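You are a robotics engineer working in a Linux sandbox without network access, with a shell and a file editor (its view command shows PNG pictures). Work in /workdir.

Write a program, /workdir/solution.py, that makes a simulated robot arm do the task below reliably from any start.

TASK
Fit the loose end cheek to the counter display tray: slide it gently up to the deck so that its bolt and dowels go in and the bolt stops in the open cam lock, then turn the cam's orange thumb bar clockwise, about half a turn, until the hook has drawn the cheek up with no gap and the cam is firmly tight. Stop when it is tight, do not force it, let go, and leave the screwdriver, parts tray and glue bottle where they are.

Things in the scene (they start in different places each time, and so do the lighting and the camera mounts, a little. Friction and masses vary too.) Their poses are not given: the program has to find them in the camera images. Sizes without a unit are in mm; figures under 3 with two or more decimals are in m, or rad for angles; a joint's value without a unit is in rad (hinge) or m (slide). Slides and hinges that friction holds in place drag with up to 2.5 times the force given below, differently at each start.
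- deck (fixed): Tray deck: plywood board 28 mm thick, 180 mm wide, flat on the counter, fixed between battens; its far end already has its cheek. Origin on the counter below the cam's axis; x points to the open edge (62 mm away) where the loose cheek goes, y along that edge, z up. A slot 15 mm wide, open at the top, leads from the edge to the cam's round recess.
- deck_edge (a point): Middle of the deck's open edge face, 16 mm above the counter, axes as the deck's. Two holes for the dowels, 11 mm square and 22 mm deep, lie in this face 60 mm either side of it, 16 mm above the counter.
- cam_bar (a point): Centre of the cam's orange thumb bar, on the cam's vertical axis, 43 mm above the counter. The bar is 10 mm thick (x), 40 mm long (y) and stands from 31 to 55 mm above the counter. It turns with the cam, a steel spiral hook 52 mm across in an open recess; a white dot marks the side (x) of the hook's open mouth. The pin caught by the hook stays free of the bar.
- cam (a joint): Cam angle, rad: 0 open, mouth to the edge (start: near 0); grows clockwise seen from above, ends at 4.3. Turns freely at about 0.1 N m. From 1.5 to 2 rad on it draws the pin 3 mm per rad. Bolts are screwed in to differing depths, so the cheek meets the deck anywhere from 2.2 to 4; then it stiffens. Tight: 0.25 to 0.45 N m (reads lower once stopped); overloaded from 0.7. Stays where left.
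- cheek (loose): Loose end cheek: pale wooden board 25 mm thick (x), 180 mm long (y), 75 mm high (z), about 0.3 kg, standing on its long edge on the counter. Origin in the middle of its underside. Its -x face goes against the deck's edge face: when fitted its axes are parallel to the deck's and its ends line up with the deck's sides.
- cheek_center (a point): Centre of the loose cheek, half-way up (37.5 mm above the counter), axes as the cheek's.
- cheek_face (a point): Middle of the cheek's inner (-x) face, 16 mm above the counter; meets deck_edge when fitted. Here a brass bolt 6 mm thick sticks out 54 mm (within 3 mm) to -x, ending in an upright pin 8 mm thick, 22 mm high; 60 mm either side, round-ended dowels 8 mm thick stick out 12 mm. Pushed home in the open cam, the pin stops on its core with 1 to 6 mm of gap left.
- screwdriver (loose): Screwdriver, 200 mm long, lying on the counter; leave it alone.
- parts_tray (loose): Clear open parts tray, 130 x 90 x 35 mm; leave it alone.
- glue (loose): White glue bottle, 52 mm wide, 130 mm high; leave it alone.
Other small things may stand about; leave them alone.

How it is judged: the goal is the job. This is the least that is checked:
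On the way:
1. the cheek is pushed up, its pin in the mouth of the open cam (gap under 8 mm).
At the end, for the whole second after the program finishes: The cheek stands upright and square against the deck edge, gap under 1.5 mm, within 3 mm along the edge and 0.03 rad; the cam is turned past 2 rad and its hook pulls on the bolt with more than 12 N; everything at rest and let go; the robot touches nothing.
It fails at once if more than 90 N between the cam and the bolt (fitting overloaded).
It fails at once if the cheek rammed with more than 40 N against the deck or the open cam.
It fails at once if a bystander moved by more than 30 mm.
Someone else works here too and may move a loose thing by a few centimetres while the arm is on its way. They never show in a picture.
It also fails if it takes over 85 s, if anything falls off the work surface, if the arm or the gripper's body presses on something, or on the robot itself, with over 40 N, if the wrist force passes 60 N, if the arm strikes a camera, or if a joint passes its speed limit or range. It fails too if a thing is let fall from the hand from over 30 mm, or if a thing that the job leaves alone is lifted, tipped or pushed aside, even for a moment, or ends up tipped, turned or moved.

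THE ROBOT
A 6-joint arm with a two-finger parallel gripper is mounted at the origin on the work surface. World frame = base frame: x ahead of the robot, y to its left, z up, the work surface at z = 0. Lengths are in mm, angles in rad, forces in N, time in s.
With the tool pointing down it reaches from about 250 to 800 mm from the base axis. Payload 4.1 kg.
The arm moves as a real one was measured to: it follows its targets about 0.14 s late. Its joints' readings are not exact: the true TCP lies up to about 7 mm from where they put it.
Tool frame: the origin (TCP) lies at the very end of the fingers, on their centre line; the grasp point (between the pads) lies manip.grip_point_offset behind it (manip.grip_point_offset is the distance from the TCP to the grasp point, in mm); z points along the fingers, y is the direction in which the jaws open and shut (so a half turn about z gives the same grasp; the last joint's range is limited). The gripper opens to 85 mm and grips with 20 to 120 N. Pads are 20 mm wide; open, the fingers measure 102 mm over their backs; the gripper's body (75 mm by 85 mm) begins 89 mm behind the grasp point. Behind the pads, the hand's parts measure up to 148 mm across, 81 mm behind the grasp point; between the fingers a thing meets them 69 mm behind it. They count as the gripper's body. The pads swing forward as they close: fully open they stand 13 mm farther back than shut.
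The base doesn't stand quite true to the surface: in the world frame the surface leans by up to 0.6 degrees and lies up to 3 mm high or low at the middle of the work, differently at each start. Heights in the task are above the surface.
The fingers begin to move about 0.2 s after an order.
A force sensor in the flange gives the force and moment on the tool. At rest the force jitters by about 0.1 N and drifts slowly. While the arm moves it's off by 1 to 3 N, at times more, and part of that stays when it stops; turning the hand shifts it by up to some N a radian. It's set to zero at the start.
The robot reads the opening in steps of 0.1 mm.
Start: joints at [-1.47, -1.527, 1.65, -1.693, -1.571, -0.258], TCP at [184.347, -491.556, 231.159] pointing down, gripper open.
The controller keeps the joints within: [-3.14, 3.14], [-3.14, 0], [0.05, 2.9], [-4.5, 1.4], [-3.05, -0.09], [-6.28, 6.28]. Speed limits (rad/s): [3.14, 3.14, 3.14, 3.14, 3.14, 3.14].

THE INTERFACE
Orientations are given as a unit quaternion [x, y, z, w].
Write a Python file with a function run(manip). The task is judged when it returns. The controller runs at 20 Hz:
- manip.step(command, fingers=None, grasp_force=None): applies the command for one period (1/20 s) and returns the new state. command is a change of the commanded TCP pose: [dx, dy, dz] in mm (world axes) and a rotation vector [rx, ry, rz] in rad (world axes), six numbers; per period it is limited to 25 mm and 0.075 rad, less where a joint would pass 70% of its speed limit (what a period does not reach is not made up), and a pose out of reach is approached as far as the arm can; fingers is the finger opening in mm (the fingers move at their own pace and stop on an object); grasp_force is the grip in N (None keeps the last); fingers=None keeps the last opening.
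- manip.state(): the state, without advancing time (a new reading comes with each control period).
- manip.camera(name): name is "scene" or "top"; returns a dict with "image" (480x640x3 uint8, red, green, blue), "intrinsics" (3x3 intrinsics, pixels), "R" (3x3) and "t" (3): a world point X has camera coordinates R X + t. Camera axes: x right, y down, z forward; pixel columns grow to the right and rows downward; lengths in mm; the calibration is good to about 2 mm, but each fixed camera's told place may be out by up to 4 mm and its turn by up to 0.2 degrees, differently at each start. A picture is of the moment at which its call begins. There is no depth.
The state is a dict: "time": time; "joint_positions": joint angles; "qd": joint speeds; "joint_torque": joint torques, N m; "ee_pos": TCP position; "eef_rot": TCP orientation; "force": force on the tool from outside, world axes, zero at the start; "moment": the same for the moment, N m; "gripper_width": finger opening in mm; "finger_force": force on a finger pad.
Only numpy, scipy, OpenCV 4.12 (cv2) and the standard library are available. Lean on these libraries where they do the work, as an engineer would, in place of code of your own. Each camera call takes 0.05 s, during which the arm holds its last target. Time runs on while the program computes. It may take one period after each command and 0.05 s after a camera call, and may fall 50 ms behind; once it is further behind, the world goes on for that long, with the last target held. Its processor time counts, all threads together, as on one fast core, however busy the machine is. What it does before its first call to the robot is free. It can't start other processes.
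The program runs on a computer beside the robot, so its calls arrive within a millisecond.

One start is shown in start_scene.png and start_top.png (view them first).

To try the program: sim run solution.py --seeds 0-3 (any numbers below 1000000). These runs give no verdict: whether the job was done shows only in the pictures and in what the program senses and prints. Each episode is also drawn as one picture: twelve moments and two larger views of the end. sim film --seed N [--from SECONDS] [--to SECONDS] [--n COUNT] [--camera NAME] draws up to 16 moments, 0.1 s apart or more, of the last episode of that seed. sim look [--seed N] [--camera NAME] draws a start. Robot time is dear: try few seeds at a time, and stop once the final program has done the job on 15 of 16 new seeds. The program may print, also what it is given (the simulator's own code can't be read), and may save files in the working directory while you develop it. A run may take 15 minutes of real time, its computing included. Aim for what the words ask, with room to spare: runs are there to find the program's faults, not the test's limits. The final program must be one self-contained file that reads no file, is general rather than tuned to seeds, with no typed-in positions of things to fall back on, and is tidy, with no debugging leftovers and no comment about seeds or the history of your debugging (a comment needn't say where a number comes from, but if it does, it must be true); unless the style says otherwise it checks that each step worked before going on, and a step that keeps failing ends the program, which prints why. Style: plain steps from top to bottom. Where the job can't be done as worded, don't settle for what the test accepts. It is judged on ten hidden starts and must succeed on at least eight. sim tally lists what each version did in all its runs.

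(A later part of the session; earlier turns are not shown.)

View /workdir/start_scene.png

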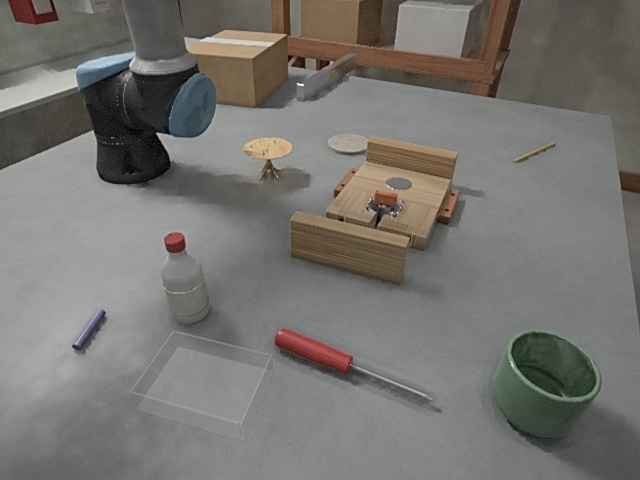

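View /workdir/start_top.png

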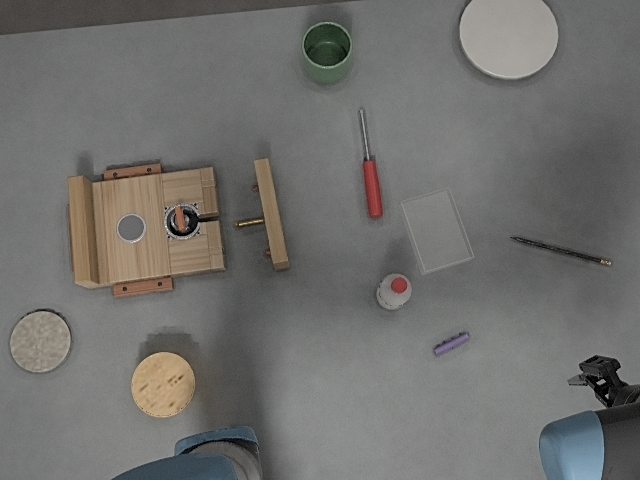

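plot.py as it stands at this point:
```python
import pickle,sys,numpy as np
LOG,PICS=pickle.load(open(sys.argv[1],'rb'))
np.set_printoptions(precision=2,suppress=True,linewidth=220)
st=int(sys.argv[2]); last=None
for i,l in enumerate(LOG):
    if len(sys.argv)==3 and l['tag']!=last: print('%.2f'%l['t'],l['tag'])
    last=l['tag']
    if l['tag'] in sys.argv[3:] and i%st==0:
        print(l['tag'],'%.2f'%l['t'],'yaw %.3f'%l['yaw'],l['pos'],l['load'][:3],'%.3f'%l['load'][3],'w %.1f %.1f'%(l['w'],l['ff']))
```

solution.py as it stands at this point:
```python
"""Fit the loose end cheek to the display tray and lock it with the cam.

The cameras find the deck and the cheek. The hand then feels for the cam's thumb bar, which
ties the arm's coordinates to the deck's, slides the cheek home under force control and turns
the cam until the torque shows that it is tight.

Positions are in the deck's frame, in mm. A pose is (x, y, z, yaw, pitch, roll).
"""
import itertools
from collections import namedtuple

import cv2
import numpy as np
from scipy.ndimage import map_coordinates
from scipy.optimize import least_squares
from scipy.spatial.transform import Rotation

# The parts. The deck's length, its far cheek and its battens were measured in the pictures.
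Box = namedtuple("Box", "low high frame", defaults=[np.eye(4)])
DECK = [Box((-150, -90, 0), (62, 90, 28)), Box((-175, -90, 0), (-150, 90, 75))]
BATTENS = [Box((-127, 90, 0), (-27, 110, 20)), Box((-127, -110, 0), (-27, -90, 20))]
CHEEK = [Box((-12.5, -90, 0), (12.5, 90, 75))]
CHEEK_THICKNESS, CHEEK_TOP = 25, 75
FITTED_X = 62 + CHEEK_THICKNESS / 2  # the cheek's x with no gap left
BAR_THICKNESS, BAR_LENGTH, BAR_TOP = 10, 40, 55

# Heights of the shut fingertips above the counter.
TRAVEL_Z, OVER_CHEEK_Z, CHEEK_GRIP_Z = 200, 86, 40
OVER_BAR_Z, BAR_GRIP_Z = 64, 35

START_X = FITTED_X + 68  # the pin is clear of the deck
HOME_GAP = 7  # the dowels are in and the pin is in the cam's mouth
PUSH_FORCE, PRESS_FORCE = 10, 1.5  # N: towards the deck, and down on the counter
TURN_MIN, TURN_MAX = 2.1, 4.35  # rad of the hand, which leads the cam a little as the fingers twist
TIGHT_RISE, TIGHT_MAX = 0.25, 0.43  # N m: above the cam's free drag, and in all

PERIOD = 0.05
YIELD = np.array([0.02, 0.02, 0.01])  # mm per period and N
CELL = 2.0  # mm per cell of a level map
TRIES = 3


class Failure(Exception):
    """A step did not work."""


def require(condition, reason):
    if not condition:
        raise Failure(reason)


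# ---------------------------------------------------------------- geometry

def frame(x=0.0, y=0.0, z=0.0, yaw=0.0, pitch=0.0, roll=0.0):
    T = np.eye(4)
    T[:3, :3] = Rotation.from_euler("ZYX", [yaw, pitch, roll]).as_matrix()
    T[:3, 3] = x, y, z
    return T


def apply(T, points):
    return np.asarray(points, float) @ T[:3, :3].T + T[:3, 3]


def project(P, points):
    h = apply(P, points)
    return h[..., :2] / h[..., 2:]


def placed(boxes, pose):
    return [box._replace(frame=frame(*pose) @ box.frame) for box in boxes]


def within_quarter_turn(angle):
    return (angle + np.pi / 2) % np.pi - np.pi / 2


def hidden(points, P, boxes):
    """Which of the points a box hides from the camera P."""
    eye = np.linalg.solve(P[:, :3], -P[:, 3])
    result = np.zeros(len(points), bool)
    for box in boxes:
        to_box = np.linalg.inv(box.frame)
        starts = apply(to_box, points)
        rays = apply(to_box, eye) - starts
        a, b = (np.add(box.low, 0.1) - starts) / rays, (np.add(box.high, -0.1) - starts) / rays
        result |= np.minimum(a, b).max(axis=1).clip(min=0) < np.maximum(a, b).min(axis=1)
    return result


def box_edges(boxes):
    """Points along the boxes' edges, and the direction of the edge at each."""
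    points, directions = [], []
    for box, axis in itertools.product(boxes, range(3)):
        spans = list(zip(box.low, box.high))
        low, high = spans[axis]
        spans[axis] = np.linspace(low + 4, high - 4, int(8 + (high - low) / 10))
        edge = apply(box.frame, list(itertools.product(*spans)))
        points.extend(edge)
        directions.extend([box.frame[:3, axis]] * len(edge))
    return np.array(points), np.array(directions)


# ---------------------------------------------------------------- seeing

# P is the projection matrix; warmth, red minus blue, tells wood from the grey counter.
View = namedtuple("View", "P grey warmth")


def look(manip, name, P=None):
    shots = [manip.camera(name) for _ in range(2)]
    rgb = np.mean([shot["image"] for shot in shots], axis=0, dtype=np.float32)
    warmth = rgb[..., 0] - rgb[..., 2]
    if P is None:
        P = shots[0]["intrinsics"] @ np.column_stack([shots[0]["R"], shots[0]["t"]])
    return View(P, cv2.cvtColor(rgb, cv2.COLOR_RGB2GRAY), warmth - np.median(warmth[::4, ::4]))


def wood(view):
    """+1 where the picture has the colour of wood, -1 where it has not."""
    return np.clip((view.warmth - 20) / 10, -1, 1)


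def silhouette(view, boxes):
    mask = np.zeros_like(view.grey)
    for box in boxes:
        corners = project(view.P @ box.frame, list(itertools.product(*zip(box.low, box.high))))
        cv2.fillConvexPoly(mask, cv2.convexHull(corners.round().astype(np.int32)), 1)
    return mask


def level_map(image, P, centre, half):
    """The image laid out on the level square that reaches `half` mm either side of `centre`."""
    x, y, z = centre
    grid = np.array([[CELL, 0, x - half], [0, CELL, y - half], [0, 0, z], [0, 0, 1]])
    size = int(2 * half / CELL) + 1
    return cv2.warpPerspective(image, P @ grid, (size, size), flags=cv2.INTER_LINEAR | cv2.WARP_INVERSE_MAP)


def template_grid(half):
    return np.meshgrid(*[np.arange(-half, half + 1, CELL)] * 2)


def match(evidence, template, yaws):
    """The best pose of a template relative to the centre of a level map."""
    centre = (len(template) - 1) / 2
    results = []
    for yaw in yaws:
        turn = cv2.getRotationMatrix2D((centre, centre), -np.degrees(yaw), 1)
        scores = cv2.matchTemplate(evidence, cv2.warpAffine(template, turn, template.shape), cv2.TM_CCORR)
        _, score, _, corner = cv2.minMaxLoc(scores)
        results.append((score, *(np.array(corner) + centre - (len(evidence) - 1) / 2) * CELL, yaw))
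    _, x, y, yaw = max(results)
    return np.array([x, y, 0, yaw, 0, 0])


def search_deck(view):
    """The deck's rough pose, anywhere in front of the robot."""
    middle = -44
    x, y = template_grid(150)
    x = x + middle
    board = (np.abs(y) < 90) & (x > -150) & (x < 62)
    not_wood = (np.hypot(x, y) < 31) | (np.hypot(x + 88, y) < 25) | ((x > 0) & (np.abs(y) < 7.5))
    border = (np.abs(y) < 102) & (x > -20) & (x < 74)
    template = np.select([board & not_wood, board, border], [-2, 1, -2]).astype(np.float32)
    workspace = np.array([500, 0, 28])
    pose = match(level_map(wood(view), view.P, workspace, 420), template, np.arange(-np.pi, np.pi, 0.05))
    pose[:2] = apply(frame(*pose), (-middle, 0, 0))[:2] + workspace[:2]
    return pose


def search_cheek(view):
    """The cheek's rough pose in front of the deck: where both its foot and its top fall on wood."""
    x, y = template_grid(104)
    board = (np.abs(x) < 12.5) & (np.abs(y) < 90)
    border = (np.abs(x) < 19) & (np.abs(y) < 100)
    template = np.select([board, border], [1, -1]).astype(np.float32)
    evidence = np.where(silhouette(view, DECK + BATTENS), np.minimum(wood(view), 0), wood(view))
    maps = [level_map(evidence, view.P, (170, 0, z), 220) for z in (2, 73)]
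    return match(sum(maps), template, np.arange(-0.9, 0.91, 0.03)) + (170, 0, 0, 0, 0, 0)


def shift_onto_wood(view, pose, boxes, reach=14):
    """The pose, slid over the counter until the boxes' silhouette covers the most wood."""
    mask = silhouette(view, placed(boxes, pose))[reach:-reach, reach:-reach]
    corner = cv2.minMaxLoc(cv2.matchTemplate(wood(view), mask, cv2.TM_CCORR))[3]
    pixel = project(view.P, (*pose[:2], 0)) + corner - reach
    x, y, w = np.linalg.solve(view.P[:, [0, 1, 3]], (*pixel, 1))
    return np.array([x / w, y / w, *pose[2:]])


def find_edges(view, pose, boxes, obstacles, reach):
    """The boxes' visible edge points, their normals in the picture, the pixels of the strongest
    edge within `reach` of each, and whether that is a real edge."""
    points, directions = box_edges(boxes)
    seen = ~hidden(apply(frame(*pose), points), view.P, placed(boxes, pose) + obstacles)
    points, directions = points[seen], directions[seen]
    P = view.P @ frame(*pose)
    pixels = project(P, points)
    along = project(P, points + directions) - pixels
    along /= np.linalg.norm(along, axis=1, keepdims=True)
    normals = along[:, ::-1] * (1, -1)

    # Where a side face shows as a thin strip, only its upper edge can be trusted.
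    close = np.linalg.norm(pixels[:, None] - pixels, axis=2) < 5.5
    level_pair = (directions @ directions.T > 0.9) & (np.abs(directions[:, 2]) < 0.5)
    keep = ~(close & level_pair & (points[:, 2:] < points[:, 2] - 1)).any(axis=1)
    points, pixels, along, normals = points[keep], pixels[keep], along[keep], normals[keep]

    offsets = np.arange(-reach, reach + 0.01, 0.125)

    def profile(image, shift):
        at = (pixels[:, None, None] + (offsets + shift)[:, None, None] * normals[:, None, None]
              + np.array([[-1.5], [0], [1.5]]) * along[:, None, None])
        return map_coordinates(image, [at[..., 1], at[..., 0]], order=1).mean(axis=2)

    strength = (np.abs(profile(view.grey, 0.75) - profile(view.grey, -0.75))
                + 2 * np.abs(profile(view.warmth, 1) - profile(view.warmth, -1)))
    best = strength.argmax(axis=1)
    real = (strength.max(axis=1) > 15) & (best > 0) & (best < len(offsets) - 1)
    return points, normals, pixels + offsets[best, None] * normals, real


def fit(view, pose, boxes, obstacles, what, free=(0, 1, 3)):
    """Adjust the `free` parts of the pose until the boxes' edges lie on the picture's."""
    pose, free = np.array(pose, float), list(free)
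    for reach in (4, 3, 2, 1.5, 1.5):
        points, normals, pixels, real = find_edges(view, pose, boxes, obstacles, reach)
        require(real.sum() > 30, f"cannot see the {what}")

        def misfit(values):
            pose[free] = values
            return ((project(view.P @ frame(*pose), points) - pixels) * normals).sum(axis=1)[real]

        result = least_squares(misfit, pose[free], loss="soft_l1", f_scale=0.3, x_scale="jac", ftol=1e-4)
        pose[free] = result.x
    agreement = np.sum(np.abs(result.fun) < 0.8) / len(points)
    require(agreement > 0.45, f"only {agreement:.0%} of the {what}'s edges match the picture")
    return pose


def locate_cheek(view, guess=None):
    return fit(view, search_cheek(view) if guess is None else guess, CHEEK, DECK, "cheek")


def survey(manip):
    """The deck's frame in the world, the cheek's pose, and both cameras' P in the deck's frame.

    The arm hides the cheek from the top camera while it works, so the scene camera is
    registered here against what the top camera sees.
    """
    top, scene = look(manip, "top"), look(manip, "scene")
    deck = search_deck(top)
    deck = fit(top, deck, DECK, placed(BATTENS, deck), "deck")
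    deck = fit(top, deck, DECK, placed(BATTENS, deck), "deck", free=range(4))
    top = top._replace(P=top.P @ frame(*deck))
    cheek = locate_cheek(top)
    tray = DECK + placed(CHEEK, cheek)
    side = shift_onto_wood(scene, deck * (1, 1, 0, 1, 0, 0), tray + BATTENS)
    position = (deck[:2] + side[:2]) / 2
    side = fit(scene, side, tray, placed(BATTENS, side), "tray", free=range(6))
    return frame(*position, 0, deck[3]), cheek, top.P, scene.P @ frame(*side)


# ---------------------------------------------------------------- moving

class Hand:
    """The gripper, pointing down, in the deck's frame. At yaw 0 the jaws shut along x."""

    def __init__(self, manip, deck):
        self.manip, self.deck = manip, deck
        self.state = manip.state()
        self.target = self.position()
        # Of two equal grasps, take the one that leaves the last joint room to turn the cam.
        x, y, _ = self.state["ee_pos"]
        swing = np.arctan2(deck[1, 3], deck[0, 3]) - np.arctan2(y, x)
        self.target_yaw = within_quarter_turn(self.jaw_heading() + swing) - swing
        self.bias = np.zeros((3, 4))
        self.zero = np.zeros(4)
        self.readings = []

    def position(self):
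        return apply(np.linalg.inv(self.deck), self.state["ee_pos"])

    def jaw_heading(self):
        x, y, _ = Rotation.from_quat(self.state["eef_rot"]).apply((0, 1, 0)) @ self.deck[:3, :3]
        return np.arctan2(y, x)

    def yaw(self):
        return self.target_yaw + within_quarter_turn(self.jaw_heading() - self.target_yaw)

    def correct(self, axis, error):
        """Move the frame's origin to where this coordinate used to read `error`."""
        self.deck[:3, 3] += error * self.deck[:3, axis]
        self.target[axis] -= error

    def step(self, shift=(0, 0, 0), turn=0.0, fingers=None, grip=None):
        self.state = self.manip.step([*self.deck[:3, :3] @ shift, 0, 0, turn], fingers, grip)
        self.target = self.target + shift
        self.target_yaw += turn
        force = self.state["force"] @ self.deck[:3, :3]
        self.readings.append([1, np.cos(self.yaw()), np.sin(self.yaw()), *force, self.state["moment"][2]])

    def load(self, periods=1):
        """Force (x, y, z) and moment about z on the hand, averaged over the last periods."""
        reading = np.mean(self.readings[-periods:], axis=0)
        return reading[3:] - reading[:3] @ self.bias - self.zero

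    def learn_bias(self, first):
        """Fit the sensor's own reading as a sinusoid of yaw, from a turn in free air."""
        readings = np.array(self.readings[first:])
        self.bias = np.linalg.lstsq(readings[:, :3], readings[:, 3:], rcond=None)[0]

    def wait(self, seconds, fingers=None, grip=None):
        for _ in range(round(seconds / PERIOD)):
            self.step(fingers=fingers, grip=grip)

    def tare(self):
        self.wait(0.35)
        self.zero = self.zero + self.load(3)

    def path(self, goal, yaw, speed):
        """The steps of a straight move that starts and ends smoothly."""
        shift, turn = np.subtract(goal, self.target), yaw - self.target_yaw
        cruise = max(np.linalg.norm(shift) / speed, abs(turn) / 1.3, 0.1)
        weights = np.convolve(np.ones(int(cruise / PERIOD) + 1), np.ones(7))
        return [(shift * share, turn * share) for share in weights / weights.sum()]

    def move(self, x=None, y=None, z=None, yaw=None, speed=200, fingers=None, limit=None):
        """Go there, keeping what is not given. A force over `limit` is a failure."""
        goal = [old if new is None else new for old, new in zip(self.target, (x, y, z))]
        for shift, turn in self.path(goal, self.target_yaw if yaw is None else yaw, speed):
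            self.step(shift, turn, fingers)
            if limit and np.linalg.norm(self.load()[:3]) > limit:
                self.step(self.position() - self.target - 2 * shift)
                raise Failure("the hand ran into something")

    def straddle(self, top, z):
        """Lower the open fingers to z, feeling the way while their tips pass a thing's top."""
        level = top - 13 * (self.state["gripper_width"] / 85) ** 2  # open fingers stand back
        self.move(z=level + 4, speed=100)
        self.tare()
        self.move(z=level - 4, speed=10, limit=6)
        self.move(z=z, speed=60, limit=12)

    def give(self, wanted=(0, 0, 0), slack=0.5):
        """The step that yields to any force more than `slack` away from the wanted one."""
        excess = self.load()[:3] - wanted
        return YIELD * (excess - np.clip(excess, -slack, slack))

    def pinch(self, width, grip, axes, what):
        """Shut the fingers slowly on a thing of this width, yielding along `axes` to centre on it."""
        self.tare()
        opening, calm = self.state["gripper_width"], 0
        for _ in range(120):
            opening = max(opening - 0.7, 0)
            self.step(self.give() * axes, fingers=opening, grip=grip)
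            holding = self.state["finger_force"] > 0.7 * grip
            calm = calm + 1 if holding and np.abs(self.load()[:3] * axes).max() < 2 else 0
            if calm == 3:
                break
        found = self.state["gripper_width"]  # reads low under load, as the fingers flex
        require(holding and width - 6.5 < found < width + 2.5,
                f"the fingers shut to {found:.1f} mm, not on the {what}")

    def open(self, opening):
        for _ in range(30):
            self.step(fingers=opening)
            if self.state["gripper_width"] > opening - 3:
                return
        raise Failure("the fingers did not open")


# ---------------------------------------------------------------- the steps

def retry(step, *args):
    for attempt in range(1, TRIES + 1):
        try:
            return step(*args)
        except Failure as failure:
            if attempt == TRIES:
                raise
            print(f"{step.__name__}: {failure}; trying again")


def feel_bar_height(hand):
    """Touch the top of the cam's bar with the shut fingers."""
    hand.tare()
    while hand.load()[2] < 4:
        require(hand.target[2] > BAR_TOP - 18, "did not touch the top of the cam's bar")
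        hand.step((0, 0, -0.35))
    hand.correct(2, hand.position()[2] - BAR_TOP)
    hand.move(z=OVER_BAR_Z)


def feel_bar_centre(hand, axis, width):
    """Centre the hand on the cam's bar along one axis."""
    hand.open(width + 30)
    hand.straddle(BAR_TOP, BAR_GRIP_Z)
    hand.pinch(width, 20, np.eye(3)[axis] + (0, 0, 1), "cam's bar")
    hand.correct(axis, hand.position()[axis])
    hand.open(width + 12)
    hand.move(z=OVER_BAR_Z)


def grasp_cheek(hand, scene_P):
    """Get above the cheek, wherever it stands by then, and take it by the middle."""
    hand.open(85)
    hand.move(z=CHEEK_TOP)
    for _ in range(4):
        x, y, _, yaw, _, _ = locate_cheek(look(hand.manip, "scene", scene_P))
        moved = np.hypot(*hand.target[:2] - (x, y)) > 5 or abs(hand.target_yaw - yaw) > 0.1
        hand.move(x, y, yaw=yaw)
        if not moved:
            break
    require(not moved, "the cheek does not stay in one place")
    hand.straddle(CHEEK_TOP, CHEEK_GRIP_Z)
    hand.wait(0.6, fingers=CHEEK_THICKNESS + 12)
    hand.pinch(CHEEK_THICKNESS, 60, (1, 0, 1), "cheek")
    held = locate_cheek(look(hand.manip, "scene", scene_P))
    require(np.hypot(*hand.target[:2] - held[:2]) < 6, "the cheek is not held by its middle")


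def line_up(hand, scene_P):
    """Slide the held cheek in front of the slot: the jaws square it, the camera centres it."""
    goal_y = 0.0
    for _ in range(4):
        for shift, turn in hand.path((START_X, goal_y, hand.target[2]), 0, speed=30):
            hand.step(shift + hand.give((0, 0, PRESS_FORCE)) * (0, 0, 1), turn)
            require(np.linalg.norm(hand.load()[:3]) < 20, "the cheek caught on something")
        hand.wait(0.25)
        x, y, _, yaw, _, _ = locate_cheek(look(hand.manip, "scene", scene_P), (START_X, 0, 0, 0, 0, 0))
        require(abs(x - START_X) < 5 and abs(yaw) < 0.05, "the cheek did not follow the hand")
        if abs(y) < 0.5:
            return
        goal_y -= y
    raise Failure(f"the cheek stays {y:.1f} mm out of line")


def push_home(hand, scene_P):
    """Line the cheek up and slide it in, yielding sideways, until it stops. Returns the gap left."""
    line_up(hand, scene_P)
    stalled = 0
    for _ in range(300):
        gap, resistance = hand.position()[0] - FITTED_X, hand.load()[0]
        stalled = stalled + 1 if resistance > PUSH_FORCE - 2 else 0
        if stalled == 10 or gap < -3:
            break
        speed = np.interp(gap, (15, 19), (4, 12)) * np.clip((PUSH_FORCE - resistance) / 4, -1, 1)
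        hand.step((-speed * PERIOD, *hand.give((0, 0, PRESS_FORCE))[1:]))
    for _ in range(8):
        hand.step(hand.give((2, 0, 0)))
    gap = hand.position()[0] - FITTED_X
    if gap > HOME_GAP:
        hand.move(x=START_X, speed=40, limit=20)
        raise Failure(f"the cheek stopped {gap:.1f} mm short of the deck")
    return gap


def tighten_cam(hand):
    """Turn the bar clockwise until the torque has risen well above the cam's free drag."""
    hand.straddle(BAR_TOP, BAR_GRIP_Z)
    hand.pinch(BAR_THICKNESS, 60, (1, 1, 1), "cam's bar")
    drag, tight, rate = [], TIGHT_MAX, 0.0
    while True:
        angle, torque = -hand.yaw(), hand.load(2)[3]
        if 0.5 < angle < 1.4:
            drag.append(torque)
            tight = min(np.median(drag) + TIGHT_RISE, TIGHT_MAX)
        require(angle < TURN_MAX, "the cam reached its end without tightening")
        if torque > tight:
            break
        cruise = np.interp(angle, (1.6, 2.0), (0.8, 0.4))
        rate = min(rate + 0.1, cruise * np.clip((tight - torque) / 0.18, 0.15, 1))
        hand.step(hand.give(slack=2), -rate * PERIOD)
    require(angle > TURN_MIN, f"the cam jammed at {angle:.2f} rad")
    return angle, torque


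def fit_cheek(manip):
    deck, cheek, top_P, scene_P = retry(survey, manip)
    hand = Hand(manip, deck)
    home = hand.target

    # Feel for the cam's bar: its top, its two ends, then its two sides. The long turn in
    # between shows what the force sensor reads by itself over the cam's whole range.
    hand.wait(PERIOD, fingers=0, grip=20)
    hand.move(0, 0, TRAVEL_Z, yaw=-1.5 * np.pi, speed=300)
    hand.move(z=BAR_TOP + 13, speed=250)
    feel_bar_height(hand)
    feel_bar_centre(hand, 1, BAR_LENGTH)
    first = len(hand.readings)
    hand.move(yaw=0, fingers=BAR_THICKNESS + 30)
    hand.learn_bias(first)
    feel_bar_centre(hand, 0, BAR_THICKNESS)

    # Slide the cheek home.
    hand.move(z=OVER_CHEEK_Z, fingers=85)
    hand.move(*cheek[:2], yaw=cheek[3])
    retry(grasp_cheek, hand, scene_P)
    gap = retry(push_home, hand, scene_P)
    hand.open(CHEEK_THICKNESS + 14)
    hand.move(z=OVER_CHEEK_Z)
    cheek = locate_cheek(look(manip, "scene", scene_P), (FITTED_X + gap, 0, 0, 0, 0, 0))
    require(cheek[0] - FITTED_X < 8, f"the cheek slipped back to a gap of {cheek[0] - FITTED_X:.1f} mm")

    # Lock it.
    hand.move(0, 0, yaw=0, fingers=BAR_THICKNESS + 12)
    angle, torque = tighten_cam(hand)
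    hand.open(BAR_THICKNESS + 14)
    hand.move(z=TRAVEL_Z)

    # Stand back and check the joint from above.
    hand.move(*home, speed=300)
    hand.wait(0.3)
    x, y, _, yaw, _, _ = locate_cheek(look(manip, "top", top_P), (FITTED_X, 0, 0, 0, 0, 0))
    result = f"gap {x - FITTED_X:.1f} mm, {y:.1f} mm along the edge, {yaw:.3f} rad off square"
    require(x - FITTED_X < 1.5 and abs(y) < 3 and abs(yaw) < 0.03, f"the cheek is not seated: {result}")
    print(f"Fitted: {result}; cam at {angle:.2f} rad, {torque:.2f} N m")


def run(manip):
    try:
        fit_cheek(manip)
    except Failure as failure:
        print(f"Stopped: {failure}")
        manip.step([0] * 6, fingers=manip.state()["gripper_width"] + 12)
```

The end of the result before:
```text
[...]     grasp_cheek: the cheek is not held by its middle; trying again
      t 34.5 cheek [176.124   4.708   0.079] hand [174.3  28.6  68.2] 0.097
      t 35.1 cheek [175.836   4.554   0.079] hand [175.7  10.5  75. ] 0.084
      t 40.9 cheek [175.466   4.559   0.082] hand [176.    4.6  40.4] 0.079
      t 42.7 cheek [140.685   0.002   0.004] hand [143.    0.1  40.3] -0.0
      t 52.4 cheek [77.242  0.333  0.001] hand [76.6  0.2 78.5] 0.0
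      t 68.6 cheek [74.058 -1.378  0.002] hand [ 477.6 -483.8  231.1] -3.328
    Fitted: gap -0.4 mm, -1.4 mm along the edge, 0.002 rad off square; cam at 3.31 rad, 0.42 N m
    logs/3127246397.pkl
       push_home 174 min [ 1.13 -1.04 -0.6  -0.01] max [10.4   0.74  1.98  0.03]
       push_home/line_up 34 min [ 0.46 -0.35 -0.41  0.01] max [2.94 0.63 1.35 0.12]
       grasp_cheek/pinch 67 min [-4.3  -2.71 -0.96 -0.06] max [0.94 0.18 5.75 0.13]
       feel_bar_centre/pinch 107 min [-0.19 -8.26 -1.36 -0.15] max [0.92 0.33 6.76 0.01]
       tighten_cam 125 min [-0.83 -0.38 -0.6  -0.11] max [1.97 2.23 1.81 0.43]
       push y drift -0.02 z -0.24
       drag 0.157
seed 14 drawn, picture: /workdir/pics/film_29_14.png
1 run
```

```bash
cd /workdir; python3 plot.py logs/3074667485.pkl 2 push_home push_home/line_up | head -85 | cut -c1-120
```

```text
push_home/line_up 36.67 yaw -0.221 [143.86  26.8   40.45] [-0.48  1.76  0.01] 0.072 w 22.5 58.8
push_home/line_up 36.77 yaw -0.217 [143.94  26.38  40.45] [-0.23  2.39 -0.2 ] -0.040 w 22.5 58.9
push_home/line_up 36.88 yaw -0.206 [143.87  25.16  40.46] [-0.1   2.55 -0.68] -0.031 w 22.5 58.9
push_home/line_up 36.98 yaw -0.189 [143.74  23.05  40.41] [-0.53  1.98 -0.77] -0.031 w 22.5 58.9
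push_home/line_up 37.08 yaw -0.167 [143.6   20.41  40.42] [0.44 1.99 0.39] -0.020 w 22.5 58.9
push_home/line_up 37.17 yaw -0.143 [143.44  17.56  40.44] [0.07 2.68 0.35] -0.031 w 22.5 58.9
push_home/line_up 37.27 yaw -0.118 [143.29  14.65  40.46] [0.1  2.77 0.86] -0.029 w 22.5 59.0
push_home/line_up 37.38 yaw -0.094 [143.13  11.72  40.48] [0.27 2.62 0.51] -0.035 w 22.5 59.0
push_home/line_up 37.48 yaw -0.069 [142.98   8.79  40.5 ] [0.47 2.93 0.7 ] -0.035 w 22.5 59.0
push_home/line_up 37.58 yaw -0.045 [142.82   5.91  40.51] [-0.63  2.72  1.36] -0.038 w 22.5 59.1
push_home/line_up 37.67 yaw -0.025 [142.7    3.47  40.54] [0.15 3.24 1.49] -0.026 w 22.5 59.1
push_home/line_up 37.77 yaw -0.011 [142.61   1.83  40.59] [-0.11  3.27  1.5 ] -0.033 w 22.5 59.2
push_home/line_up 37.88 yaw -0.003 [142.56   0.94  40.61] [0.09 2.98 1.86] -0.034 w 22.5 59.2
push_home/line_up 37.98 yaw -0.001 [142.55   0.66  40.61] [-0.27  3.11  1.76] -0.050 w 22.5 59.2
push_home/line_up 38.17 yaw -0.000 [142.54   0.58  40.61] [-0.17  3.51  1.87] -0.056 w 22.5 59.2
push_home/line_up 38.27 yaw -0.000 [142.51   0.63  40.6 ] [-0.27 -1.06  5.62] -0.053 w 22.5 59.6
push_home/line_up 38.38 yaw 0.000 [142.48   0.78  40.58] [ -0.35 -10.63  11.86] -0.039 w 22.5 60.4
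push_home/line_up 38.48 yaw 0.000 [142.52   2.09  40.61] [ 0.29 -7.39  7.45] -0.008 w 22.5 59.8
push_home/line_up 38.58 yaw 0.000 [142.53   3.76  40.62] [ 0.2  -5.64  4.9 ] -0.001 w 22.5 59.6
push_home/line_up 38.67 yaw 0.000 [142.53   5.1   40.61] [ 0.28 -4.89  3.49] -0.019 w 22.5 59.4
push_home/line_up 38.77 yaw 0.000 [142.52   5.86  40.62] [ 0.44 -4.33  3.26] -0.013 w 22.5 59.4
push_home/line_up 38.88 yaw -0.000 [142.53   6.07  40.63] [ 0.44 -4.53  2.84] -0.008 w 22.5 59.3
push_home/line_up 39.08 yaw 0.000 [142.52   6.14  40.62] [ 0.51 -4.49  2.84] -0.004 w 22.5 59.3
push_home/line_up 39.17 yaw 0.000 [142.52   6.2   40.63] [ 0.45 -4.51  2.61] -0.001 w 22.5 59.3
push_home/line_up 39.27 yaw 0.000 [142.51   6.37  40.63] [ 0.47 -4.21  2.41] -0.015 w 22.5 59.3
push_home/line_up 39.38 yaw -0.000 [142.51   6.62  40.62] [ 0.37 -4.12  1.91] -0.017 w 22.5 59.3
push_home/line_up 39.48 yaw -0.000 [142.51   6.89  40.62] [ 0.32 -4.19  1.91] -0.011 w 22.5 59.2
push_home/line_up 39.58 yaw 0.000 [142.5    7.05  40.62] [ 0.57 -3.91  1.79] -0.012 w 22.5 59.2
push_home/line_up 39.67 yaw 0.000 [142.51   7.1   40.62] [ 0.19 -4.01  2.07] -0.010 w 22.5 59.2
push_home 39.88 yaw 0.000 [142.5    7.12  40.62] [ 0.53 -4.23  1.94] -0.015 w 22.5 59.2
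push_home 39.98 yaw -0.000 [142.21   7.19  40.63] [ 2.6  -0.87 -1.09] -0.018 w 22.5 58.9
push_home 40.08 yaw -0.000 [141.28   7.21  40.62] [ 2.3   0.08 -1.26] -0.006 w 22.5 58.9
push_home 40.17 yaw -0.000 [140.17   7.2   40.62] [ 2.74 -0.07 -0.34] -0.016 w 22.5 59.0
push_home 40.27 yaw -0.000 [139.02   7.22  40.62] [ 3.41  0.08 -0.24] -0.004 w 22.5 59.0
push_home 40.38 yaw -0.000 [137.86   7.24  40.61] [2.98 0.23 0.08] -0.004 w 22.5 59.0
push_home 40.48 yaw -0.000 [136.67   7.25  40.61] [ 3.39 -0.04  0.89] -0.001 w 22.5 59.1
push_home 40.58 yaw -0.000 [135.49   7.28  40.62] [ 4.58 -0.05  0.83] -0.004 w 22.5 59.1
push_home 40.67 yaw -0.000 [134.31   7.29  40.62] [4.14 0.07 0.16] -0.003 w 22.5 59.1
push_home 40.77 yaw -0.000 [133.13   7.29  40.62] [ 2.67 -0.08  0.36] 0.002 w 22.5 59.1
push_home 40.88 yaw -0.000 [131.93   7.29  40.62] [ 2.43 -0.38  1.84] -0.014 w 22.5 59.1
push_home 40.98 yaw -0.000 [130.73   7.3   40.62] [3.7  0.02 1.79] -0.009 w 22.5 59.2
push_home 41.08 yaw -0.000 [129.55   7.32  40.63] [ 4.71 -0.14  1.54] -0.018 w 22.5 59.2
push_home 41.17 yaw -0.000 [128.36   7.33  40.62] [ 5.26 -0.32  0.81] -0.011 w 22.5 59.2
push_home 41.27 yaw -0.000 [127.18   7.34  40.62] [ 5.42 -0.09  0.26] -0.016 w 22.5 59.1
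push_home 41.38 yaw -0.000 [126.03   7.33  40.62] [ 6.07 -0.14  1.04] -0.002 w 22.5 59.1
push_home 41.48 yaw -0.001 [125.52   7.34  40.65] [11.53 -0.96  1.27] -0.007 w 22.5 59.2
push_home 41.58 yaw -0.001 [125.29   7.35  40.68] [14.14 -1.16  1.16] 0.019 w 22.5 59.2
push_home 41.67 yaw -0.001 [125.53   7.35  40.67] [11.52 -0.39  0.71] 0.018 w 22.5 59.2
push_home 41.77 yaw -0.001 [125.79   7.34  40.64] [7.2  0.24 0.86] 0.012 w 22.5 59.2
push_home 41.88 yaw -0.001 [125.79   7.34  40.64] [7.13 0.03 0.91] -0.016 w 22.5 59.2
push_home 41.98 yaw -0.001 [125.55   7.34  40.66] [10.23 -0.24  1.07] -0.001 w 22.5 59.3
push_home 42.08 yaw -0.001 [125.39   7.34  40.67] [12.55 -0.28  0.95] -0.001 w 22.5 59.3
push_home 42.17 yaw -0.001 [125.53   7.34  40.67] [11.66 -0.22  0.77] 0.022 w 22.5 59.3
push_home 42.27 yaw -0.001 [125.69   7.34  40.65] [8.82 0.01 0.97] 0.008 w 22.5 59.3
push_home 42.38 yaw -0.001 [125.77   7.34  40.64] [8.07 0.05 1.12] -0.001 w 22.5 59.3
push_home 42.48 yaw -0.001 [125.65   7.34  40.64] [8.47 0.08 0.9 ] -0.027 w 22.5 59.3
push_home 42.58 yaw -0.001 [125.75   7.34  40.64] [8.07 0.26 0.83] -0.009 w 22.5 59.3
push_home 42.67 yaw -0.001 [125.82   7.34  40.64] [7.16 0.31 0.69] -0.003 w 22.5 59.2
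push_home 42.77 yaw -0.001 [125.89   7.33  40.63] [5.88 0.37 0.54] -0.012 w 22.5 59.2
push_home 42.88 yaw -0.000 [125.99   7.33  40.62] [4.74 0.7  0.62] -0.010 w 22.5 59.3
push_home 42.98 yaw -0.000 [126.31   7.32  40.61] [0.43 0.58 1.15] -0.026 w 22.5 59.3
push_home 43.08 yaw 0.000 [127.2    7.32  40.65] [-4.51  0.34  2.43] 0.021 w 22.5 59.5
push_home 43.17 yaw 0.000 [129.77   7.3   40.64] [-4.37 -0.12  2.04] 0.029 w 22.5 59.5
push_home 43.27 yaw 0.000 [133.23   7.3   40.64] [-4.4  -0.29  2.28] 0.026 w 22.5 59.5
push_home 43.38 yaw 0.000 [136.69   7.31  40.64] [-3.12 -0.25  1.73] 0.032 w 22.5 59.5
push_home 43.48 yaw 0.000 [139.39   7.3   40.62] [-3.55 -0.27  2.  ] 0.025 w 22.5 59.5
push_home/line_up 43.58 yaw 0.000 [141.08   7.29  40.62] [-3.87  0.29  2.14] 0.017 w 22.5 59.5
push_home/line_up 43.67 yaw 0.000 [141.87   7.13  40.62] [-2.54  1.6   0.56] 0.004 w 22.5 59.4
push_home/line_up 43.77 yaw 0.000 [142.3    6.36  40.61] [-0.61  2.81 -0.6 ] 0.011 w 22.5 59.3
push_home/line_up 43.88 yaw 0.000 [142.48   4.86  40.62] [ 0.38  3.23 -0.3 ] 0.024 w 22.5 59.3
push_home/line_up 43.98 yaw 0.000 [142.53   3.04  40.62] [ 0.53  2.96 -0.  ] 0.026 w 22.5 59.3
push_home/line_up 44.08 yaw 0.000 [142.55   1.56  40.64] [0.34 3.01 0.42] 0.040 w 22.5 59.3
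push_home/line_up 44.17 yaw 0.000 [142.55   0.75  40.64] [0.39 3.15 0.38] 0.038 w 22.5 59.4
push_home/line_up 44.27 yaw 0.000 [142.54   0.5   40.64] [0.5  3.13 0.41] 0.031 w 22.5 59.4
push_home 44.48 yaw 0.000 [142.53   0.44  40.65] [0.52 3.18 0.5 ] 0.035 w 22.5 59.4
push_home 44.58 yaw -0.000 [142.28   0.44  40.64] [3.52 1.9  1.17] 0.035 w 22.5 59.5
push_home 44.67 yaw -0.000 [141.6    0.42  40.65] [ 5.38 -0.08  2.36] 0.004 w 22.5 59.6
push_home 44.77 yaw -0.000 [140.5    0.44  40.66] [ 4.68 -0.29  2.21] -0.008 w 22.5 59.6
push_home 44.88 yaw -0.000 [139.3    0.45  40.67] [ 3.78 -0.6   2.42] -0.005 w 22.5 59.6
push_home 44.98 yaw -0.000 [138.09   0.45  40.67] [ 4.53 -0.39  2.35] -0.007 w 22.5 59.6
push_home 45.08 yaw -0.000 [136.88   0.43  40.66] [5.36 0.15 2.21] 0.002 w 22.5 59.6
push_home 45.17 yaw -0.000 [135.68   0.44  40.67] [5.34 0.32 2.05] 0.002 w 22.5 59.6
push_home 45.27 yaw -0.000 [134.48   0.44  40.67] [ 3.93 -0.07  2.05] 0.002 w 22.5 59.6
push_home 45.38 yaw -0.000 [133.26   0.43  40.67] [ 3.86 -0.07  2.89] -0.002 w 22.5 59.6
push_home 45.48 yaw -0.000 [132.06   0.43  40.67] [5.41 0.04 2.5 ] -0.004 w 22.5 59.6
```

```bash
cd /workdir; python3 - <<'E'
import pickle,glob,numpy as np
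for f in sorted(glob.glob('logs/[23]*.pkl')):
    LOG,_=pickle.load(open(f,'rb'))
    L=np.array([l['load'] for l in LOG if l['tag']=='push_home' and 84<l['pos'][0]<140])
    C=np.array([(-l['yaw'],l['load'][3]) for l in LOG if l['tag']=='tighten_cam'])
    r=''
    if len(C)>60:
        end=C[:,0].max(); d=np.median(C[(C[:,0]>.5)&(C[:,0]<1.4),1])
        r='drag %.2f  max before last 0.2 rad %.2f  end %.2f'%(d,C[C[:,0]<end-.2,1].max(),C[-1,1])
    print(f,'slide resistance median %.1f max %.1f'%(np.median(L[:,0]),L[:,0].max()),r)
s=open('solution.py').read()
def rep(a,b):
    global s
    assert s.count(a)==1,a
    s=s.replace(a,b)
rep('''    hand.move(z=CHEEK_TOP)
    for _ in range(4):
        x, y, _, yaw, _, _ = locate_cheek(look(hand.manip, "scene", scene_P))
        moved = np.hypot(*hand.target[:2] - (x, y)) > 5 or abs(hand.target_yaw - yaw) > 0.1
        hand.move(x, y, yaw=yaw)
        if not moved:
            break
    require(not moved, "the cheek does not stay in one place")
''','''    hand.move(z=LOOK_Z)
    for _ in range(5):
        x, y, _, yaw, _, _ = locate_cheek(look(hand.manip, "scene", scene_P))
        arrived = np.linalg.norm(hand.target - (x, y, CHEEK_TOP)) < 5 and abs(hand.target_yaw - yaw) < 0.1
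        hand.move(x, y, CHEEK_TOP, yaw)
        if arrived:
            break
    require(arrived, "the cheek does not stay in one place")
''')
rep("TRAVEL_Z, OVER_CHEEK_Z, CHEEK_GRIP_Z = 200, 86, 40\n","TRAVEL_Z, LOOK_Z = 200, 125\nOVER_CHEEK_Z, CHEEK_GRIP_Z = 86, 40\n")
rep("hand.move(*cheek[:2], yaw=cheek[3])","hand.move(*cheek[:2], LOOK_Z, yaw=cheek[3])")
rep("PUSH_FORCE, PRESS_FORCE = 10, 1.5","PUSH_FORCE, PRESS_FORCE = 13, 1.5")
rep("np.clip((PUSH_FORCE - resistance) / 4, -1, 1)","np.clip((PUSH_FORCE - resistance) / 7, -1, 1)")
rep("if stalled == 10 or","if stalled == 8 or")
open('solution.py','w').write(s)
E
sed -n '/^def retry/,$p' solution.py
```

```text
logs/2588120012.pkl slide resistance median 3.8 max 4.9 
logs/2649035343.pkl slide resistance median 3.8 max 5.1 drag 0.20  max before last 0.2 rad 0.29  end 0.44
logs/2721192286.pkl slide resistance median 3.0 max 5.0 drag nan  max before last 0.2 rad -0.13  end -0.14
logs/2726526992.pkl slide resistance median 4.1 max 4.7 drag nan  max before last 0.2 rad -0.11  end -0.12
logs/2727628291.pkl slide resistance median 3.9 max 5.8 drag nan  max before last 0.2 rad -0.13  end -0.14
logs/2850513050.pkl slide resistance median 3.3 max 3.8 drag 0.17  max before last 0.2 rad 0.21  end 0.43
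logs/2850565733.pkl slide resistance median 3.3 max 4.9 drag 0.13  max before last 0.2 rad 0.20  end 0.41
logs/2851192008.pkl slide resistance median 2.8 max 3.3 drag 0.15  max before last 0.2 rad 0.19  end 0.41
logs/2851245126.pkl slide resistance median 3.5 max 4.2 drag 0.14  max before last 0.2 rad 0.17  end 0.41
logs/2899192027.pkl slide resistance median 3.2 max 5.5 drag 0.12  max before last 0.2 rad 0.19  end 0.38
logs/2904039110.pkl slide resistance median 3.0 max 3.4 drag 0.14  max before last 0.2 rad 0.19  end 0.40
logs/2904496417.pkl slide resistance median 3.8 max 4.5 drag 0.20  max before last 0.2 rad 0.31  end 0.45
logs/2906118562.pkl slide resistance median 4.5 max 6.5 drag 0.15  max before last 0.2 rad 0.29  end 0.43
logs/3014679190.pkl slide resistance median 4.2 max 5.9 drag 0.22  max before last 0.2 rad 0.34  end 0.46
logs/3074667485.pkl slide resistance median 4.5 max 14.1 drag 0.17  max before last 0.2 rad 0.24  end 0.44
logs/3127246397.pkl slide resistance median 2.9 max 4.7 drag 0.16  max before last 0.2 rad 0.22  end 0.43
def retry(step, *args):
    for attempt in range(1, TRIES + 1):
        try:
            return step(*args)
        except Failure as failure:
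            if attempt == TRIES:
                raise
            print(f"{step.__name__}: {failure}; trying again")


def feel_bar_height(hand):
    """Touch the top of the cam's bar with the shut fingers."""
    hand.tare()
    while hand.load()[2] < 4:
        require(hand.target[2] > BAR_TOP - 18, "did not touch the top of the cam's bar")
        hand.step((0, 0, -0.35))
    hand.correct(2, hand.position()[2] - BAR_TOP)
    hand.move(z=OVER_BAR_Z)


def feel_bar_centre(hand, axis, width):
    """Centre the hand on the cam's bar along one axis."""
    hand.open(width + 30)
    hand.straddle(BAR_TOP, BAR_GRIP_Z)
    hand.pinch(width, 20, np.eye(3)[axis] + (0, 0, 1), "cam's bar")
    hand.correct(axis, hand.position()[axis])
    hand.open(width + 12)
    hand.move(z=OVER_BAR_Z)


def grasp_cheek(hand, scene_P):
    """Get above the cheek, wherever it stands by then, and take it by the middle."""
    hand.open(85)
    hand.move(z=LOOK_Z)
    for _ in range(5):
        x, y, _, yaw, _, _ = locate_cheek(look(hand.manip, "scene", scene_P))
        arrived = np.linalg.norm(hand.target - (x, y, CHEEK_TOP)) < 5 and abs(hand.target_yaw - yaw) < 0.1
        hand.move(x, y, CHEEK_TOP, yaw)
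        if arrived:
            break
    require(arrived, "the cheek does not stay in one place")
    hand.straddle(CHEEK_TOP, CHEEK_GRIP_Z)
    hand.wait(0.6, fingers=CHEEK_THICKNESS + 12)
    hand.pinch(CHEEK_THICKNESS, 60, (1, 0, 1), "cheek")
    held = locate_cheek(look(hand.manip, "scene", scene_P))
    require(np.hypot(*hand.target[:2] - held[:2]) < 6, "the cheek is not held by its middle")


def line_up(hand, scene_P):
    """Slide the held cheek in front of the slot: the jaws square it, the camera centres it."""
    goal_y = 0.0
    for _ in range(4):
        for shift, turn in hand.path((START_X, goal_y, hand.target[2]), 0, speed=30):
            hand.step(shift + hand.give((0, 0, PRESS_FORCE)) * (0, 0, 1), turn)
            require(np.linalg.norm(hand.load()[:3]) < 20, "the cheek caught on something")
        hand.wait(0.25)
        x, y, _, yaw, _, _ = locate_cheek(look(hand.manip, "scene", scene_P), (START_X, 0, 0, 0, 0, 0))
        require(abs(x - START_X) < 5 and abs(yaw) < 0.05, "the cheek did not follow the hand")
        if abs(y) < 0.5:
            return
        goal_y -= y
    raise Failure(f"the cheek stays {y:.1f} mm out of line")


def push_home(hand, scene_P):
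    """Line the cheek up and slide it in, yielding sideways, until it stops. Returns the gap left."""
    line_up(hand, scene_P)
    stalled = 0
    for _ in range(300):
        gap, resistance = hand.position()[0] - FITTED_X, hand.load()[0]
        stalled = stalled + 1 if resistance > PUSH_FORCE - 2 else 0
        if stalled == 8 or gap < -3:
            break
        speed = np.interp(gap, (15, 19), (4, 12)) * np.clip((PUSH_FORCE - resistance) / 7, -1, 1)
        hand.step((-speed * PERIOD, *hand.give((0, 0, PRESS_FORCE))[1:]))
    for _ in range(8):
        hand.step(hand.give((2, 0, 0)))
    gap = hand.position()[0] - FITTED_X
    if gap > HOME_GAP:
        hand.move(x=START_X, speed=40, limit=20)
        raise Failure(f"the cheek stopped {gap:.1f} mm short of the deck")
    return gap


def tighten_cam(hand):
    """Turn the bar clockwise until the torque has risen well above the cam's free drag."""
    hand.straddle(BAR_TOP, BAR_GRIP_Z)
    hand.pinch(BAR_THICKNESS, 60, (1, 1, 1), "cam's bar")
    drag, tight, rate = [], TIGHT_MAX, 0.0
    while True:
        angle, torque = -hand.yaw(), hand.load(2)[3]
        if 0.5 < angle < 1.4:
            drag.append(torque)
            tight = min(np.median(drag) + TIGHT_RISE, TIGHT_MAX)
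        require(angle < TURN_MAX, "the cam reached its end without tightening")
        if torque > tight:
            break
        cruise = np.interp(angle, (1.6, 2.0), (0.8, 0.4))
        rate = min(rate + 0.1, cruise * np.clip((tight - torque) / 0.18, 0.15, 1))
        hand.step(hand.give(slack=2), -rate * PERIOD)
    require(angle > TURN_MIN, f"the cam jammed at {angle:.2f} rad")
    return angle, torque


def fit_cheek(manip):
    deck, cheek, top_P, scene_P = retry(survey, manip)
    hand = Hand(manip, deck)
    home = hand.target

    # Feel for the cam's bar: its top, its two ends, then its two sides. The long turn in
    # between shows what the force sensor reads by itself over the cam's whole range.
    hand.wait(PERIOD, fingers=0, grip=20)
    hand.move(0, 0, TRAVEL_Z, yaw=-1.5 * np.pi, speed=300)
    hand.move(z=BAR_TOP + 13, speed=250)
    feel_bar_height(hand)
    feel_bar_centre(hand, 1, BAR_LENGTH)
    first = len(hand.readings)
    hand.move(yaw=0, fingers=BAR_THICKNESS + 30)
    hand.learn_bias(first)
    feel_bar_centre(hand, 0, BAR_THICKNESS)

    # Slide the cheek home.
    hand.move(z=OVER_CHEEK_Z, fingers=85)
    hand.move(*cheek[:2], LOOK_Z, yaw=cheek[3])
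    retry(grasp_cheek, hand, scene_P)
    gap = retry(push_home, hand, scene_P)
    hand.open(CHEEK_THICKNESS + 14)
    hand.move(z=OVER_CHEEK_Z)
    cheek = locate_cheek(look(manip, "scene", scene_P), (FITTED_X + gap, 0, 0, 0, 0, 0))
    require(cheek[0] - FITTED_X < 8, f"the cheek slipped back to a gap of {cheek[0] - FITTED_X:.1f} mm")

    # Lock it.
    hand.move(0, 0, yaw=0, fingers=BAR_THICKNESS + 12)
    angle, torque = tighten_cam(hand)
    hand.open(BAR_THICKNESS + 14)
    hand.move(z=TRAVEL_Z)

    # Stand back and check the joint from above.
    hand.move(*home, speed=300)
    hand.wait(0.3)
    x, y, _, yaw, _, _ = locate_cheek(look(manip, "top", top_P), (FITTED_X, 0, 0, 0, 0, 0))
    result = f"gap {x - FITTED_X:.1f} mm, {y:.1f} mm along the edge, {yaw:.3f} rad off square"
    require(x - FITTED_X < 1.5 and abs(y) < 3 and abs(yaw) < 0.03, f"the cheek is not seated: {result}")
    print(f"Fitted: {result}; cam at {angle:.2f} rad, {torque:.2f} N m")


def run(manip):
    try:
        fit_cheek(manip)
    except Failure as failure:
        print(f"Stopped: {failure}")
        manip.step([0] * 6, fingers=manip.state()["gripper_width"] + 12)
numpy/_core/fromnumeric.py:3860: RuntimeWarning: Mean of empty slice.
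  return _methods._mean(a, axis=axis, dtype=dtype,
numpy/_core/_methods.py:144: RuntimeWarning: invalid value encountered in scalar divide
  ret = ret.dtype.type(ret / rcount)
```

```bash
cd /workdir; python3 - <<'E'
s=open('solution.py').read()
def rep(a,b):
    global s
    assert s.count(a)==1,a
    s=s.replace(a,b)
rep('''TIGHT_RISE, TIGHT_MAX = 0.25, 0.43  # N m: above the cam's free drag, and in all
''','''# Torques in N m. The cam is tight TIGHT_RISE above its free drag, or at TIGHT_TORQUE if that is
# less, provided that it has just stiffened by STIFFENING. It is never turned past TORQUE_LIMIT.
TIGHT_RISE, TIGHT_TORQUE, STIFFENING, TORQUE_LIMIT = 0.25, 0.42, 0.1, 0.52
''')
rep('''    while hand.load()[2] < 4:
''','''    while hand.load()[2] < 7:
''')
rep('''        hand.step((0, 0, -0.35))
''','''        hand.step((0, 0, -0.35 if hand.load()[2] < 3 else -0.1))
''')
a=s.index("def tighten_cam"); b=s.index("def fit_cheek")
s=s[:a]+'''def grasp_bar(hand):
    hand.open(BAR_THICKNESS + 12)
    hand.straddle(BAR_TOP, BAR_GRIP_Z)
    hand.pinch(BAR_THICKNESS, 60, (1, 1, 1), "cam's bar")


def tighten_cam(hand):
    """Turn the held bar clockwise, slowing as the torque rises, until the cam is tight."""
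    angles, torques = [], []
    drag, rate = np.inf, 0.0
    while True:
        angle, torque = -hand.yaw(), hand.load(2)[3]
        require(angle < TURN_MAX, "the cam reached its end without tightening")
        angles.append(angle)
        torques.append(torque)
        if 0.5 < angle < 1.4:
            drag = np.median(torques)
        just_before = np.interp(angle - 0.25, angles, torques)
        tight = np.clip(just_before + STIFFENING, min(drag + TIGHT_RISE, TIGHT_TORQUE), TORQUE_LIMIT)
        if torque > tight:
            break
        cruise = np.interp(angle, (1.6, 2.0), (0.8, 0.4))
        rate = min(rate + 0.1, cruise * np.clip((tight - torque) / 0.18, 0.15, 1))
        hand.step(hand.give(slack=2), -rate * PERIOD)
    require(angle > TURN_MIN, f"the cam jammed at {angle:.2f} rad")
    return angle, torque


'''+s[b:]
rep("home = hand.target\n","home = hand.position()\n")
rep("    feel_bar_centre(hand, 1, BAR_LENGTH)","    retry(feel_bar_centre, hand, 1, BAR_LENGTH)")
rep("    feel_bar_centre(hand, 0, BAR_THICKNESS)","    retry(feel_bar_centre, hand, 0, BAR_THICKNESS)")
rep('''    require(cheek[0] - FITTED_X < 8, f"the cheek slipped back to a gap of {cheek[0] - FITTED_X:.1f} mm")''','''    require(cheek[0] < FITTED_X + gap + 4, "the cheek slipped back when it was let go")''')
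rep("    angle, torque = tighten_cam(hand)\n","    retry(grasp_bar, hand)\n    angle, torque = tighten_cam(hand)\n")
rep('''def run(manip):
    try:
        fit_cheek(manip)
    except Failure as failure:
        print(f"Stopped: {failure}")
        manip.step([0] * 6, fingers=manip.state()["gripper_width"] + 12)''','''def run(manip):
    try:
        fit_cheek(manip)
    except Failure as failure:
        print(f"Stopped: {failure}")
        manip.step([0] * 6, fingers=min(manip.state()["gripper_width"] + 12, 85))''')
open('solution.py','w').write(s)
E
sim run solution.py --seeds 100-107
```

```text
seed 100: ran (63.32 s, 0.37 s of it while the program computed)
  peaks (forces smoothed over 0.04 s; joint_speed as a share of its limit): {'wrist_N': 22.77, 'joint_speed': 0.59}
  printed:
    Fitted: gap -0.8 mm, -0.9 mm along the edge, 0.005 rad off square; cam at 2.97 rad, 0.39 N m
seed 101: ran (62.45 s, 0.35 s of it while the program computed)
  peaks (forces smoothed over 0.04 s; joint_speed as a share of its limit): {'wrist_N': 23.92, 'joint_speed': 0.59}
  printed:
    Fitted: gap -1.0 mm, -2.7 mm along the edge, 0.001 rad off square; cam at 2.51 rad, 0.42 N m
seed 102: ran (61.12 s, 0.37 s of it while the program computed)
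  peaks (forces smoothed over 0.04 s; joint_speed as a share of its limit): {'wrist_N': 17.28, 'joint_speed': 0.6}
  printed:
    Fitted: gap -0.2 mm, -1.7 mm along the edge, 0.007 rad off square; cam at 2.47 rad, 0.43 N m
seed 103: ran (63.22 s, 0.32 s of it while the program computed)
  peaks (forces smoothed over 0.04 s; joint_speed as a share of its limit): {'wrist_N': 18.33, 'joint_speed': 0.61}
  printed:
    Fitted: gap -0.2 mm, -1.7 mm along the edge, 0.004 rad off square; cam at 2.93 rad, 0.43 N m
seed 104: ran (62.58 s, 0.38 s of it while the program computed)
  peaks (forces smoothed over 0.04 s; joint_speed as a share of its limit): {'wrist_N': 16.17, 'joint_speed': 0.59}
  printed:
    Fitted: gap -0.3 mm, -0.9 mm along the edge, 0.005 rad off square; cam at 3.05 rad, 0.40 N m
seed 105: ran (62.81 s, 0.36 s of it while the program computed)
  peaks (forces smoothed over 0.04 s; joint_speed as a share of its limit): {'wrist_N': 22.73, 'joint_speed': 0.61}
  printed:
    Fitted: gap -0.4 mm, -1.4 mm along the edge, 0.005 rad off square; cam at 3.10 rad, 0.42 N m
seed 106: ran (63.79 s, 0.44 s of it while the program computed)
  peaks (forces smoothed over 0.04 s; joint_speed as a share of its limit): {'wrist_N': 16.82, 'joint_speed': 0.59}
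  printed:
    Fitted: gap 0.5 mm, -1.7 mm along the edge, 0.011 rad off square; cam at 3.54 rad, 0.42 N m
seed 107: ran (64.6 s, 0.4 s of it while the program computed)
  peaks (forces smoothed over 0.04 s; joint_speed as a share of its limit): {'wrist_N': 23.0, 'joint_speed': 0.61}
  printed:
    Fitted: gap -0.2 mm, -1.3 mm along the edge, 0.006 rad off square; cam at 3.81 rad, 0.41 N m
seed 100 drawn, picture: /workdir/pics/film_37_100.png
seed 101 drawn, picture: /workdir/pics/film_37_101.png
seed 102 drawn, picture: /workdir/pics/film_37_102.png
seed 103 drawn, picture: /workdir/pics/film_37_103.png
seed 104 drawn, picture: /workdir/pics/film_37_104.png
seed 105 drawn, picture: /workdir/pics/film_37_105.png
seed 106 drawn, picture: /workdir/pics/film_37_106.png
seed 107 drawn, picture: /workdir/pics/film_37_107.png
8 run
```

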